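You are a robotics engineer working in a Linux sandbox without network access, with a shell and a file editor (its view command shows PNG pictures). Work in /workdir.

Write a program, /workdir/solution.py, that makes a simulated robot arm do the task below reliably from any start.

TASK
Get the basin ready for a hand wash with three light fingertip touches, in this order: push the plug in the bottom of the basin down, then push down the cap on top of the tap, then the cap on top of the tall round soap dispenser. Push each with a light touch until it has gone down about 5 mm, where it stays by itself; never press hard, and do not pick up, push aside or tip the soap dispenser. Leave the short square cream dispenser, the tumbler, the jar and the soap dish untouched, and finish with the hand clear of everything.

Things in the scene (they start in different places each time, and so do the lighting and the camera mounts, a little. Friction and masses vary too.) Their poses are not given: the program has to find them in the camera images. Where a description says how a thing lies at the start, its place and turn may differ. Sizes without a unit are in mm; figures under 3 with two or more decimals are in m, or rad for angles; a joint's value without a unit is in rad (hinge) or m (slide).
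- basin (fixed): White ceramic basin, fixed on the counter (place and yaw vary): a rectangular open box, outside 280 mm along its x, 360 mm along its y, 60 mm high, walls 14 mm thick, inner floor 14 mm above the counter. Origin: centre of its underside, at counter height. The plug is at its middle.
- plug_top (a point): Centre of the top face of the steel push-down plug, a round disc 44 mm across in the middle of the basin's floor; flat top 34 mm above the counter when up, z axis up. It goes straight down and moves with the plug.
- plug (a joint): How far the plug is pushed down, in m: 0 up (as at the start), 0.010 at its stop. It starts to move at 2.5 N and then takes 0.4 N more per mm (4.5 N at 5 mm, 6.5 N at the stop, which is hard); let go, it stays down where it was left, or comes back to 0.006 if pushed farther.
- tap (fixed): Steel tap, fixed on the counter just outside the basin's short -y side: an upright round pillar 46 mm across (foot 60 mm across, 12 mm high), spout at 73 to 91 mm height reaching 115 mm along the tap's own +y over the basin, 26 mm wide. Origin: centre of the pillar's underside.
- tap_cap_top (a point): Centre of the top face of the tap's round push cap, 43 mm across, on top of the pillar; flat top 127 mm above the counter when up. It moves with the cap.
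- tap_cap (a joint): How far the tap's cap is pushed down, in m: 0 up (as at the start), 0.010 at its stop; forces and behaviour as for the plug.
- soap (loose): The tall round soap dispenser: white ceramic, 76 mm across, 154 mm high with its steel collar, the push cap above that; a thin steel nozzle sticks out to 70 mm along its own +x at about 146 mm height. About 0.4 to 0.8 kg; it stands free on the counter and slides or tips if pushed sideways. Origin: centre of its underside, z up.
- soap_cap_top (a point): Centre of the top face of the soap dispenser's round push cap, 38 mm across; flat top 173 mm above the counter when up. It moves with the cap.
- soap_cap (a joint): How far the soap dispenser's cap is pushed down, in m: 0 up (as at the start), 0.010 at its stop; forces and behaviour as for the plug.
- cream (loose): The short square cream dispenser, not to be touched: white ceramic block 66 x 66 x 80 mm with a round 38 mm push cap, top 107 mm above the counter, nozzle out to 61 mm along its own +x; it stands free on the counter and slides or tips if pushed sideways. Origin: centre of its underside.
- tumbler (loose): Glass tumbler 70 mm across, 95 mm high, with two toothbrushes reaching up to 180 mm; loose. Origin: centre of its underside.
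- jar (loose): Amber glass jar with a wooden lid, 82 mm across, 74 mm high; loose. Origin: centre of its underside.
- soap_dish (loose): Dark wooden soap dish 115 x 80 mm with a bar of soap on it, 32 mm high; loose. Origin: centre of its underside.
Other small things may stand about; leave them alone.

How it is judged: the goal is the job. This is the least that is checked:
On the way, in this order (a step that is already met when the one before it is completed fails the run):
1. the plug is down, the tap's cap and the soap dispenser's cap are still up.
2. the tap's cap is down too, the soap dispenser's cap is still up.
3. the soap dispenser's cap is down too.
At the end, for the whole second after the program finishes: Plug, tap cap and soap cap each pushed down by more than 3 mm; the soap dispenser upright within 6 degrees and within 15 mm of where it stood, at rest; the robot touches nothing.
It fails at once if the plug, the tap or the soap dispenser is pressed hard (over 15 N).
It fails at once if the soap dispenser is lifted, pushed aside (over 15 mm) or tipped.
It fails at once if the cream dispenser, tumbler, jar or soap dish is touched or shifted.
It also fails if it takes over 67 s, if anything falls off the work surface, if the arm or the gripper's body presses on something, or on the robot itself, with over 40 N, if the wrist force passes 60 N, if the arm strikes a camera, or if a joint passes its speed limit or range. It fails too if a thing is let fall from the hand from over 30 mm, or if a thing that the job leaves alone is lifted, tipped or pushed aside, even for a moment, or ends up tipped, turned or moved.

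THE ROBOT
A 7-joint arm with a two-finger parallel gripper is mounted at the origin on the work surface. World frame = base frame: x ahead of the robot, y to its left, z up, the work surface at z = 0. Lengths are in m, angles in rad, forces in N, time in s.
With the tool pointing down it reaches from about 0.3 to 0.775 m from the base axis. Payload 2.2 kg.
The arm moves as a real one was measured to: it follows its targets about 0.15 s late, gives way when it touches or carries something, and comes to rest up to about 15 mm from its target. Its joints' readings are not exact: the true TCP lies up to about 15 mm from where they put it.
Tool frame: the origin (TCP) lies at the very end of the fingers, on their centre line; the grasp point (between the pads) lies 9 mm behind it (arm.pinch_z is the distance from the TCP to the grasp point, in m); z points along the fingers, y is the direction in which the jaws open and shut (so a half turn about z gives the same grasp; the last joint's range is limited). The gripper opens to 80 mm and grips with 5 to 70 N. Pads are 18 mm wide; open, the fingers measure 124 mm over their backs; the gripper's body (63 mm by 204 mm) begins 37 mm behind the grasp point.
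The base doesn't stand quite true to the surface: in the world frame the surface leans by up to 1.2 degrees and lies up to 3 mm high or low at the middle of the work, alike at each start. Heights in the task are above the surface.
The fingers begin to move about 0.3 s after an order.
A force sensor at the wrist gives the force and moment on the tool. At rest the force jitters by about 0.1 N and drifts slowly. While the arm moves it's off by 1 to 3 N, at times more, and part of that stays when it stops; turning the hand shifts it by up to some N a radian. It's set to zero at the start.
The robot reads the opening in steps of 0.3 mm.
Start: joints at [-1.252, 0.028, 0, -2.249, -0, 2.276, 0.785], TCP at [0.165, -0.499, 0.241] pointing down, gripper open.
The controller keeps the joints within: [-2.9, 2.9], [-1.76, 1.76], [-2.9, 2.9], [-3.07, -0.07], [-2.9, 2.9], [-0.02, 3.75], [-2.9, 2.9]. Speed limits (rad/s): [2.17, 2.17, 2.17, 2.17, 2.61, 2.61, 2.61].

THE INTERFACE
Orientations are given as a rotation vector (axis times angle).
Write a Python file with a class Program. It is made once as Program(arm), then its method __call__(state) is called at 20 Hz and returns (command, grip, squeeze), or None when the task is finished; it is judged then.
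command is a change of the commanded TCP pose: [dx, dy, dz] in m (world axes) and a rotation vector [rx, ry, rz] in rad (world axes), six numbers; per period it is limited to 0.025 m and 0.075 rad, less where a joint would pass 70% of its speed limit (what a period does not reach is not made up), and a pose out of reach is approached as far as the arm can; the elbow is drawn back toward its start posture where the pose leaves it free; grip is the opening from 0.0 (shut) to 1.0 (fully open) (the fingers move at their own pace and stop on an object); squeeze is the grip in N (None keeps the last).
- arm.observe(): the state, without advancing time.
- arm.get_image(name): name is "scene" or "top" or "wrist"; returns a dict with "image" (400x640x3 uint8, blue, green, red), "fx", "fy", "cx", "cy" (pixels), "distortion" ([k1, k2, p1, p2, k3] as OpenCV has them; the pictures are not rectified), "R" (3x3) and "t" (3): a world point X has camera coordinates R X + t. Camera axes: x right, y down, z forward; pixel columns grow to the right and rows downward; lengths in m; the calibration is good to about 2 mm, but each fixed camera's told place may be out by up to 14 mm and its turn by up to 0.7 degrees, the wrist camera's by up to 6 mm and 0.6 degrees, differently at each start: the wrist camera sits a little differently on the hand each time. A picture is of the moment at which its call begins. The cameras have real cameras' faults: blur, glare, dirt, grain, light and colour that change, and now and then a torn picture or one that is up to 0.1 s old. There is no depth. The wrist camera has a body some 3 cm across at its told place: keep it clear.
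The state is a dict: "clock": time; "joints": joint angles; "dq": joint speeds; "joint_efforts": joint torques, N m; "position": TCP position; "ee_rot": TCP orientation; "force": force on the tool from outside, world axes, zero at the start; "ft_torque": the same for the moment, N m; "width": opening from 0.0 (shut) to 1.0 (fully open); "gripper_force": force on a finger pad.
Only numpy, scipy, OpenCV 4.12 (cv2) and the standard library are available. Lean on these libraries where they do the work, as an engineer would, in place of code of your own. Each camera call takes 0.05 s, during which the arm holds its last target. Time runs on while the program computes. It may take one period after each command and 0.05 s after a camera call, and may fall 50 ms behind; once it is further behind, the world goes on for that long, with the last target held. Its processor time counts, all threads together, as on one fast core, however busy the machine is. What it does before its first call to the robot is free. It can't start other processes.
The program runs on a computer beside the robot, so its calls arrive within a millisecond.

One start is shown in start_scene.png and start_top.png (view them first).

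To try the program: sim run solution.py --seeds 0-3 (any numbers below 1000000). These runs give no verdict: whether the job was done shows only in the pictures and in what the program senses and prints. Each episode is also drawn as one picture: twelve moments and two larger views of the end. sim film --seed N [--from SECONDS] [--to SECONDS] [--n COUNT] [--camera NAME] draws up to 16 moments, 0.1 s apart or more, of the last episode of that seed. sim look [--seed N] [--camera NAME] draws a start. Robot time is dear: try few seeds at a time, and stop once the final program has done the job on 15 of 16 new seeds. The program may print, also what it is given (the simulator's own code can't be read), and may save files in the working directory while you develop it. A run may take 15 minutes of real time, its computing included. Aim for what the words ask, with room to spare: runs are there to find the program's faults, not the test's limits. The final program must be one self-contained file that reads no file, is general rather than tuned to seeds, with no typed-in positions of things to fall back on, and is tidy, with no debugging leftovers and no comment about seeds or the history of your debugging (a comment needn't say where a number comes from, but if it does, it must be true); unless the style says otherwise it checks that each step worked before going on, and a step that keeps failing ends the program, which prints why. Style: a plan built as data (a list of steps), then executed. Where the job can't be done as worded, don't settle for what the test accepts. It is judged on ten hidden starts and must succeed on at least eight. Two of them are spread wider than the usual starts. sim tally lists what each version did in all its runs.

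```bash
cd /workdir; ls -la; sim --help; nproc; python3 -c "import cv2,scipy;print(cv2.__version__,scipy.__version__)"
```

View /workdir/start_scene.png

View /workdir/start_top.png

```text
total 852
drwxr-xr-x  3 agent agent   4096 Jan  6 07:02 .
drwxr-xr-x 23 root  root    4096 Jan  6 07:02 ..
drwxr-xr-x  2 agent agent   4096 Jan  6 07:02 pics
-rw-r--r--  1 agent agent 510563 Jan  1  1970 start_scene.png
-rw-r--r--  1 agent agent 346529 Jan  1  1970 start_top.png
usage: sim [-h] {run,look,film,tally} ...

positional arguments:
  {run,look,film,tally}

options:
  -h, --help            show this help message and exit
4
4.12.0 1.16.1
```

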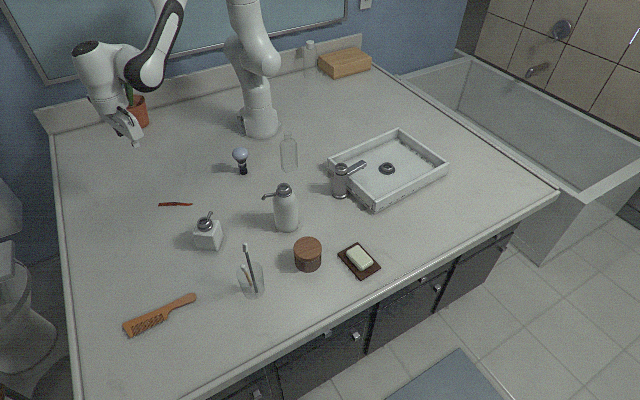

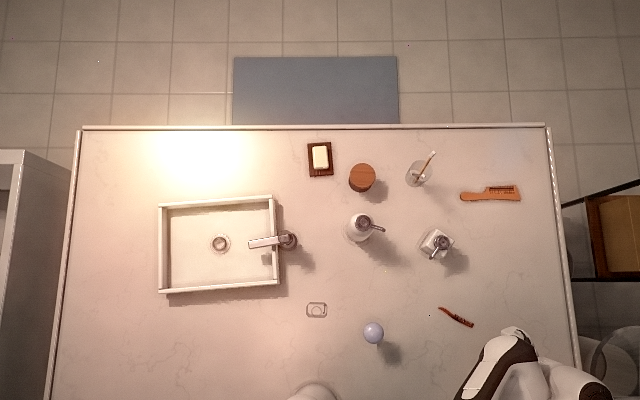

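```bash
cd /workdir; for c in run look film tally; do sim $c --help; done; ls pics; for s in 1 2 3; do sim look --seed $s; done
```

```text
usage: sim run [-h] [--seeds SEEDS] [--film] program

positional arguments:
  program

options:
  -h, --help     show this help message and exit
  --seeds SEEDS
  --film
usage: sim look [-h] [--seed SEED] [--camera CAMERA]

options:
  -h, --help       show this help message and exit
  --seed SEED
  --camera CAMERA
usage: sim film [-h] [--seed SEED] [--from START] [--to STOP] [--n N]
                [--camera CAMERA]

options:
  -h, --help       show this help message and exit
  --seed SEED
  --from START
  --to STOP
  --n N
  --camera CAMERA
usage: sim tally [-h] [program]

positional arguments:
  program

options:
  -h, --help  show this help message and exit
picture: /workdir/pics/look_1.png
picture: /workdir/pics/look_2.png
picture: /workdir/pics/look_3.png
```

View /workdir/pics/look_1.png

```bash
cd /workdir; for s in $(seq 0 11); do sim look --seed $s --camera top; done; sim look --seed 1 --camera wrist; ls pics; python3 -c "
import cv2,glob
for f in glob.glob('pics/*'): print(f,cv2.imread(f).shape)"
```

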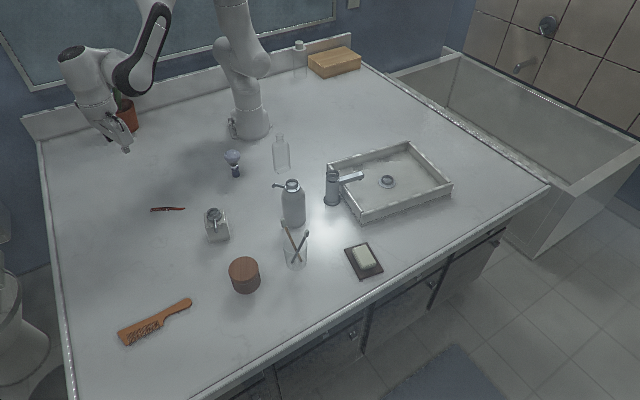

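```text
picture: /workdir/pics/look_4.png
picture: /workdir/pics/look_5.png
picture: /workdir/pics/look_6.png
picture: /workdir/pics/look_7.png
picture: /workdir/pics/look_8.png
picture: /workdir/pics/look_9.png
picture: /workdir/pics/look_10.png
picture: /workdir/pics/look_11.png
picture: /workdir/pics/look_12.png
picture: /workdir/pics/look_13.png
picture: /workdir/pics/look_14.png
picture: /workdir/pics/look_15.png
picture: /workdir/pics/look_16.png
look_1.png
look_10.png
look_11.png
look_12.png
look_13.png
look_14.png
look_15.png
look_16.png
look_2.png
look_3.png
look_4.png
look_5.png
look_6.png
look_7.png
look_8.png
look_9.png
pics/look_12.png (400, 640, 3)
pics/look_5.png (400, 640, 3)
pics/look_10.png (400, 640, 3)
pics/look_8.png (400, 640, 3)
pics/look_9.png (400, 640, 3)
pics/look_4.png (400, 640, 3)
pics/look_3.png (400, 640, 3)
pics/look_6.png (400, 640, 3)
pics/look_7.png (400, 640, 3)
pics/look_14.png (400, 640, 3)
pics/look_16.png (400, 640, 3)
pics/look_13.png (400, 640, 3)
pics/look_11.png (400, 640, 3)
pics/look_15.png (400, 640, 3)
pics/look_1.png (400, 640, 3)
pics/look_2.png (400, 640, 3)
```

```bash
cd /workdir; python3 -c "
import cv2,numpy as np
I=[cv2.imread(f'pics/look_{i}.png')[90:400,40:600] for i in range(4,16)]
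cv2.imwrite('m.png',np.vstack([np.hstack(I[i:i+3]) for i in range(0,12,3)]))"
```

View /workdir/m.png

View /workdir/pics/look_16.png

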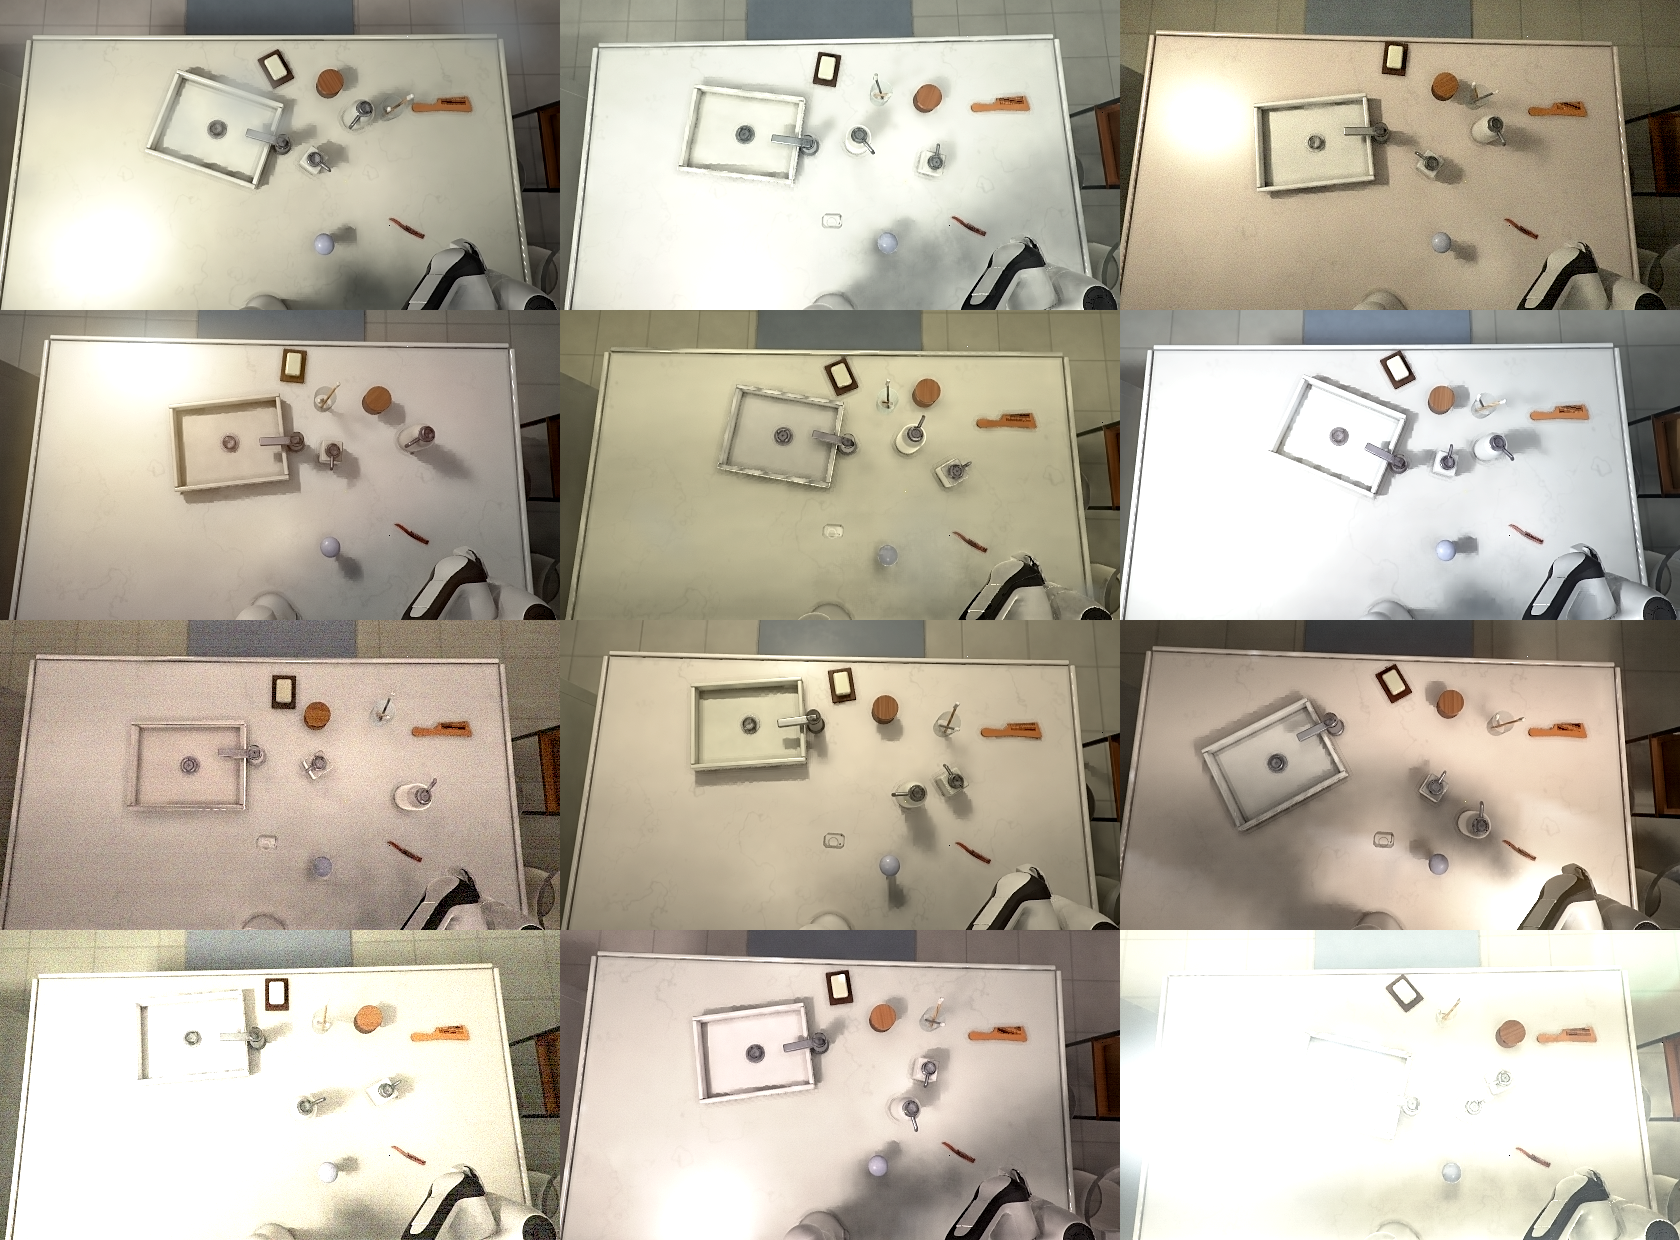

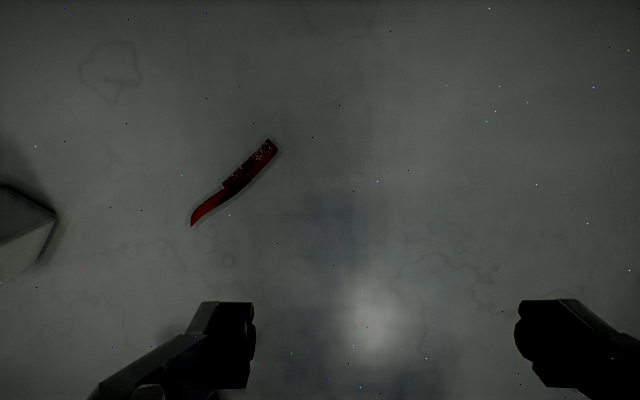

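```bash
cd /workdir; mkdir -p data; cat > collect.py <<'E'
import numpy as np, pickle, time, os
from scipy.spatial.transform import Rotation as Rot
np.set_printoptions(precision=4,suppress=True,linewidth=160)
class Program:
    def __init__(s,arm):
        s.arm=arm; s.g=s.run(); s.log=[]; s.shots=[]
    def __call__(s,st):
        s.st=st; s.log.append(st)
        try: c=next(s.g)
        except StopIteration:
            pickle.dump((s.shots,s.log),open('data/c_%d.pkl'%time.time_ns(),'wb')); return None
        return c,0.0,20
    def shot(s,n):
        im=s.arm.get_image(n); im['name']=n; im['st']=s.arm.observe(); s.shots.append(im); return im
    def move(s,p,R,T):
        n=int(T*20); d=np.array(p)-s.p; r=(R*s.R.inv()).as_rotvec()
        u=np.linspace(0,1,n+1); u=u*u*(3-2*u)
        for k in np.diff(u): yield np.r_[d*k,r*k]
        s.p=np.array(p); s.R=R
        for i in range(12): yield np.zeros(6)
        print(round(s.st['clock'],2),s.p,s.st['position']-s.p,(Rot.from_rotvec(s.st['ee_rot'])*R.inv()).as_rotvec(),s.st['force'],s.st['joints'])
    def run(s):
        print(s.st)
        s.p=np.array(s.st['position']); s.R=Rot.from_rotvec(s.st['ee_rot'])
        for n in ['top','scene','wrist']:
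            im=s.shot(n); print(n,{k:v for k,v in im.items() if k not in('image','st')}, -im['R'].T@im['t'])
        print('cam in tool',s.R.inv().apply(-im['R'].T@im['t']-s.p), s.R.inv().as_matrix()@im['R'].T, s.R.as_matrix())
        D=Rot.from_rotvec([np.pi,0,0])
        yield from s.move([.25,-.45,.36],s.R,1)
        for y,T in[(-.25,2),(0,1.2),(.25,1.2)]:
            yield from s.move([.45,y,.36],D,T)
            s.shot('wrist')
E
sim run collect.py --seeds 11
```

```text
seed 11: ran (9.4 s)
  peaks (forces smoothed over 0.04 s; joint_speed as a share of its limit): {'wrist_N': 1.55, 'joint_speed': 0.25}
  printed:
    {'clock': 0.0, 'joints': array([-1.2521,  0.0313,  0.0001, -2.2481,  0.    ,  2.2764,  0.7854]), 'dq': array([-0.0007, -0.0005,  0.    , -0.0003, -0.0003, -0.0003, -0.0004]), 'joint_efforts': array([  0.3539, -30.0422,   0.2238,  21.3859,   0.4045,   2.3572,  -0.054 ]), 'position': array([ 0.1645, -0.4985,  0.2395]), 'ee_rot': array([-2.5444,  1.8396,  0.0039]), 'force': array([0., 0., 0.]), 'ft_torque': array([ 0.0018, -0.0133, -0.0091]), 'gripper_force': 0.0, 'width': 1.0017391304347827}
    top {'fx': 398.4, 'fy': 398.4, 'cx': 318.0, 'cy': 207.5, 'distortion': array([0.0368, 0.    , 0.    , 0.    , 0.    ]), 'R': array([[-0.0044, -0.9998, -0.017 ],
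           [-0.9863,  0.0072, -0.1646],
           [ 0.1647,  0.016 , -0.9862]]), 't': array([-0.0134,  0.593 ,  1.2398]), 'name': 'top'} [ 0.3806 -0.0375  1.3201]
    scene {'fx': 366.18, 'fy': 366.23, 'cx': 321.49, 'cy': 195.12, 'distortion': array([-0.033 ,  0.0374,  0.0003, -0.0001, -0.013 ]), 'R': array([[ 0.4878,  0.8729, -0.0067],
           [ 0.6263, -0.3553, -0.6939],
           [-0.6081,  0.3344, -0.72  ]]), 't': array([-0.2442, -0.2881,  1.5719]), 'name': 'scene'} [ 1.2555 -0.4148  0.9303]
    wrist {'fx': 355.5111111111111, 'fy': 355.3, 'cx': 319.5, 'cy': 199.5, 'distortion': array([-0.0584,  0.055 ,  0.    ,  0.    ,  0.    ]), 'R': array([[-0.9493, -0.3143, -0.    ],
           [-0.2989,  0.903 ,  0.3086],
           [-0.0969,  0.293 , -0.9512]]), 't': array([0.0225, 0.4587, 0.4979]), 'name': 'wrist'} [ 0.2068 -0.553   0.332 ]
    cam in tool [ 0.0648 -0.023  -0.0927] [[ 0.0009 -0.9521 -0.3057]
     [ 1.      0.0009  0.0002]
     [ 0.     -0.3057  0.9521]] [[ 0.3134 -0.9496 -0.0009]
     [-0.9496 -0.3134  0.0029]
     [-0.0031 -0.     -1.    ]]
    1.75 [ 0.25 -0.45  0.36] [-0.0009 -0.0038 -0.0014] [-0.0247 -0.0001  0.0237] [-0.0366 -0.0434  0.0615] [-1.1541 -0.1295  0.0855 -2.1189  0.      2.0087  0.9445]
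    4.35 [ 0.45 -0.25  0.36] [-0.0021 -0.0001 -0.0009] [-0.011  -0.0042 -0.0153] [ 0.2077 -0.019   0.008 ] [-0.6967 -0.1398  0.1817 -2.1245  0.0194  1.996   0.2761]
    6.2 [0.45 0.   0.36] [ 0.0037 -0.001   0.0005] [-0.0002 -0.0064  0.0208] [-0.0094  0.1428  0.1805] [-0.3105 -0.3313  0.2814 -2.3036  0.0991  1.9891  0.6812]
    8.05 [0.45 0.25 0.36] [-0.0025 -0.0008 -0.0005] [ 0.0089 -0.0017  0.0187] [-0.1151 -0.1039  0.0205] [ 0.1169 -0.1485  0.3709 -2.1229  0.0665  1.989   1.2239]
seed 11 drawn, picture: /workdir/pics/film_1_11.png
1 run
```

```bash
cd /workdir; python3 -c "
import cv2,numpy as np,pickle,glob
s,l=pickle.load(open(sorted(glob.glob('data/c_*'))[-1],'rb'))
I=[x['image'] for x in s]
cv2.imwrite('m.png',np.vstack([np.hstack(I[i:i+2]) for i in range(0,6,2)]))"
```

View /workdir/m.png

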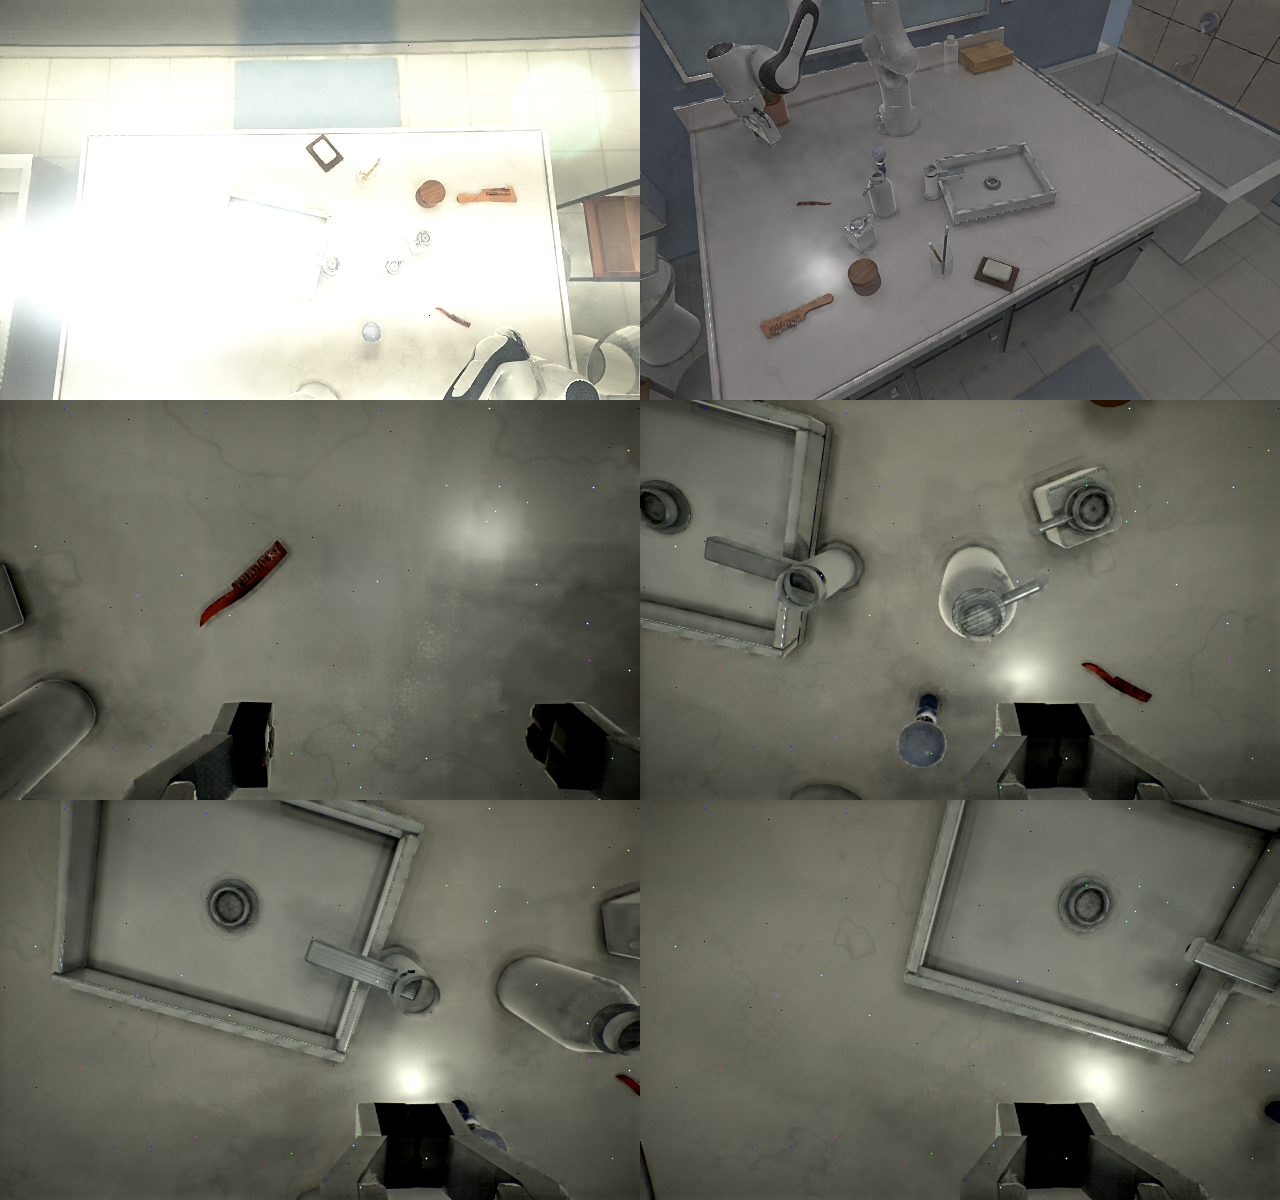

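```bash
cd /workdir; python3 - <<'E'
s=open('collect.py').read()
i=s.index("        print(s.st)\n")
s=s[:i]+'''        s.p=np.array(s.st['position']); s.R=Rot.from_rotvec(s.st['ee_rot'])
        for n in ['top','scene']: s.shot(n)
        D=Rot.from_rotvec([0,-.3,0])*Rot.from_rotvec([np.pi,0,0])
        for y,T in[(-.3,1.8),(-.1,.8),(.1,.8),(.3,.8)]:
            yield from s.move([.41,y,.49],D,T)
            s.shot('wrist')
'''
open('collect.py','w').write(s)
E
mkdir old; mv data/* old; sim run collect.py --seeds 0,2,6,8,9,11 | grep -v drawn | tail -22
python3 -c "
import cv2,numpy as np,pickle,glob
R=[]
for f in sorted(glob.glob('data/c_*')):
  s,l=pickle.load(open(f,'rb'))
  R.append(np.hstack([cv2.resize(x['image'],None,fx=.6,fy=.6,interpolation=cv2.INTER_AREA) for x in s[1:]]))
cv2.imwrite('m.png',np.vstack(R))"
```

View /workdir/m.png

```text
seed 8: ran (8.2 s)
  peaks (forces smoothed over 0.04 s; joint_speed as a share of its limit): {'wrist_N': 2.48, 'joint_speed': 0.33}
  printed:
    2.5 [ 0.41 -0.3   0.49] [-0.0003 -0.0022 -0.0017] [-0.0212 -0.0086 -0.02  ] [ 0.5525  0.2285 -0.0023] [-0.7879 -0.3301  0.0768 -2.0663  0.2232  1.9821  0.0258]
    3.95 [ 0.41 -0.1   0.49] [-0.0011  0.0001  0.0014] [0.001  0.0046 0.0192] [ 0.7769  0.2971 -0.0106] [-0.5198 -0.6295  0.1801 -2.2974  0.2305  1.9449  0.3518]
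    5.4 [0.41 0.1  0.49] [-0.0041 -0.001  -0.0007] [-0.0066  0.0115  0.016 ] [ 0.3584  0.0148 -0.1179] [-0.168  -0.6685  0.3246 -2.3077  0.1761  1.9508  0.8455]
    6.85 [0.41 0.3  0.49] [-0.0015 -0.0005 -0.0001] [-0.0013 -0.0068  0.0198] [0.1502 0.1493 0.1055] [ 0.1254 -0.3792  0.4811 -2.0623  0.0054  1.9813  1.3632]
seed 9: ran (8.2 s)
  peaks (forces smoothed over 0.04 s; joint_speed as a share of its limit): {'wrist_N': 2.47, 'joint_speed': 0.33}
  printed:
    2.5 [ 0.41 -0.3   0.49] [-0.0003 -0.0022 -0.0017] [-0.0212 -0.0086 -0.02  ] [-0.1979  0.2841 -0.0618] [-0.7879 -0.3302  0.0768 -2.0664  0.2232  1.9821  0.0259]
    3.95 [ 0.41 -0.1   0.49] [-0.0011  0.0001  0.0014] [0.0011 0.0046 0.0192] [-0.1016  0.1362 -0.2224] [-0.5198 -0.6295  0.1801 -2.2974  0.2305  1.9449  0.3518]
    5.4 [0.41 0.1  0.49] [-0.0041 -0.001  -0.0007] [-0.0066  0.0115  0.016 ] [ 0.0059  0.1627 -0.1566] [-0.168  -0.6686  0.3246 -2.3077  0.1761  1.9508  0.8456]
    6.85 [0.41 0.3  0.49] [-0.0015 -0.0005 -0.0001] [-0.0012 -0.0068  0.0198] [-0.3281  0.2179 -0.0705] [ 0.1254 -0.3792  0.4811 -2.0623  0.0054  1.9813  1.3633]
seed 11: ran (8.2 s)
  peaks (forces smoothed over 0.04 s; joint_speed as a share of its limit): {'wrist_N': 2.48, 'joint_speed': 0.33}
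  printed:
    2.5 [ 0.41 -0.3   0.49] [-0.0003 -0.0022 -0.0017] [-0.0212 -0.0087 -0.0201] [ 0.0076 -0.102   0.3582] [-0.7879 -0.3301  0.0768 -2.0663  0.2232  1.9821  0.0258]
    3.95 [ 0.41 -0.1   0.49] [-0.0011  0.0001  0.0014] [0.001  0.0045 0.0192] [0.0141 0.3532 0.1163] [-0.5198 -0.6295  0.1801 -2.2974  0.2305  1.9449  0.3518]
    5.4 [0.41 0.1  0.49] [-0.0041 -0.001  -0.0006] [-0.0066  0.0114  0.016 ] [0.0758 0.1248 0.1325] [-0.168  -0.6686  0.3246 -2.3077  0.1761  1.9508  0.8455]
    6.85 [0.41 0.3  0.49] [-0.0015 -0.0005 -0.    ] [-0.0013 -0.0069  0.0198] [-0.1138  0.3284  0.0527] [ 0.1254 -0.3792  0.4811 -2.0623  0.0054  1.9813  1.3632]
6 run
```

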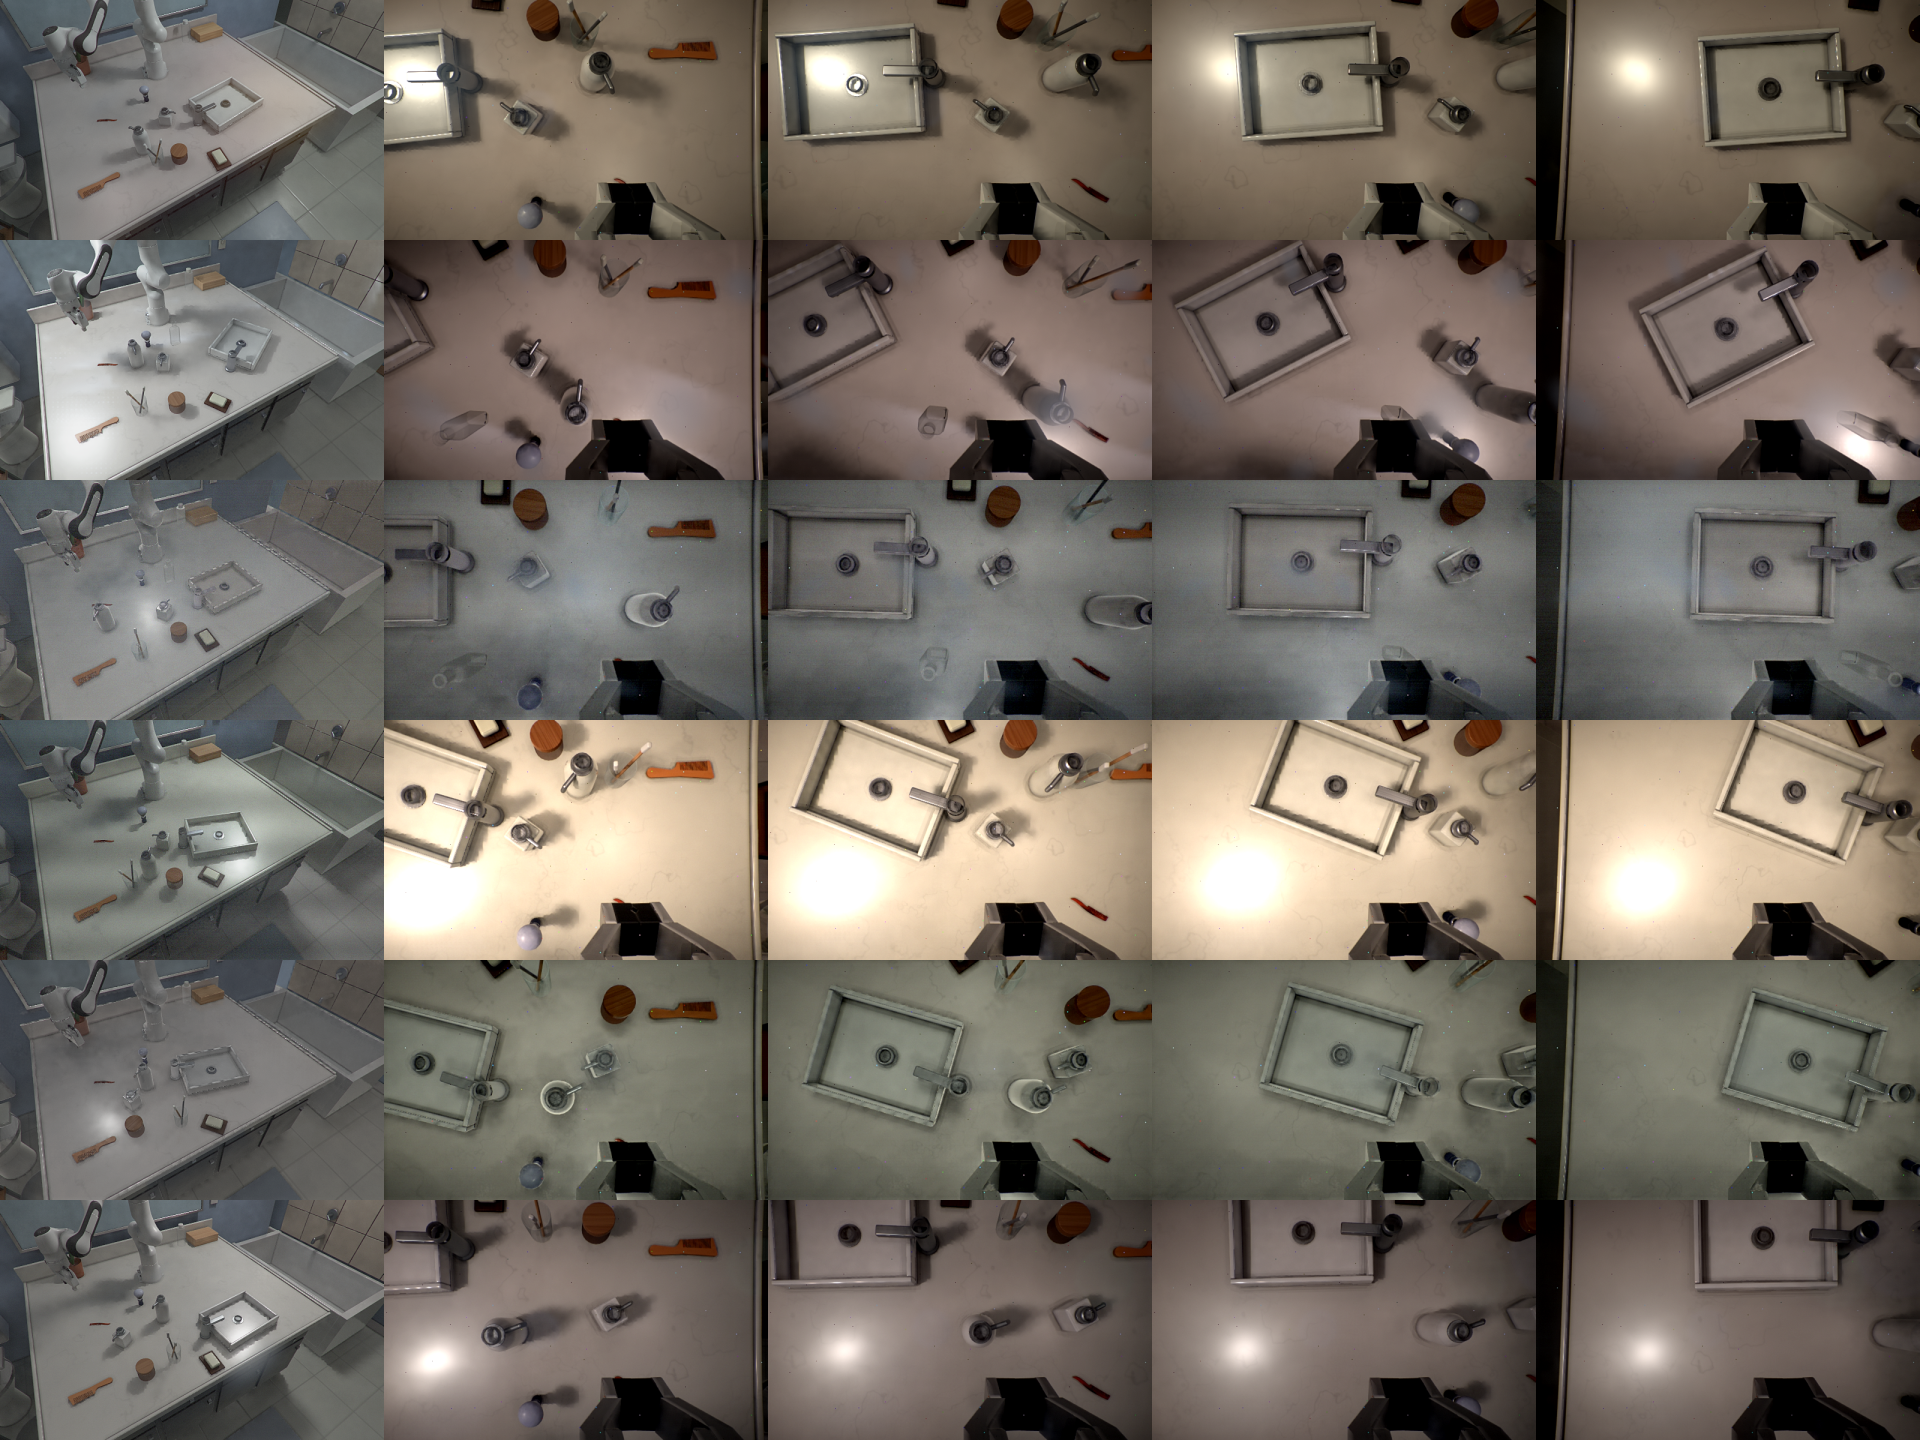

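```bash
cd /workdir; python3 -c "
import cv2,numpy as np,pickle,glob
D=[pickle.load(open(f,'rb'))[0] for f in sorted(glob.glob('data/c_*'))]
def c(i,j,x,y):
  x=int(np.clip(x/.6,80,560));y=int(np.clip(y/.6,60,340))
  im=D[i][j]['image'][y-60:y+60,x-80:x+80]
  return cv2.resize(cv2.normalize(im,None,0,255,cv2.NORM_MINMAX),None,fx=3,fy=3,interpolation=cv2.INTER_CUBIC)
I=[c(0,3,300,72),c(4,4,345,135),c(5,4,295,130),c(0,1,150,145),c(0,5,310,75),c(0,2,55,75),c(0,4,160,84),c(3,2,40,75),c(4,2,175,135),c(2,2,265,128),c(1,4,170,40),c(3,4,280,90)]
cv2.imwrite('m.png',np.vstack([np.hstack(I[i:i+4]) for i in range(0,12,4)]))"
```

View /workdir/m.png

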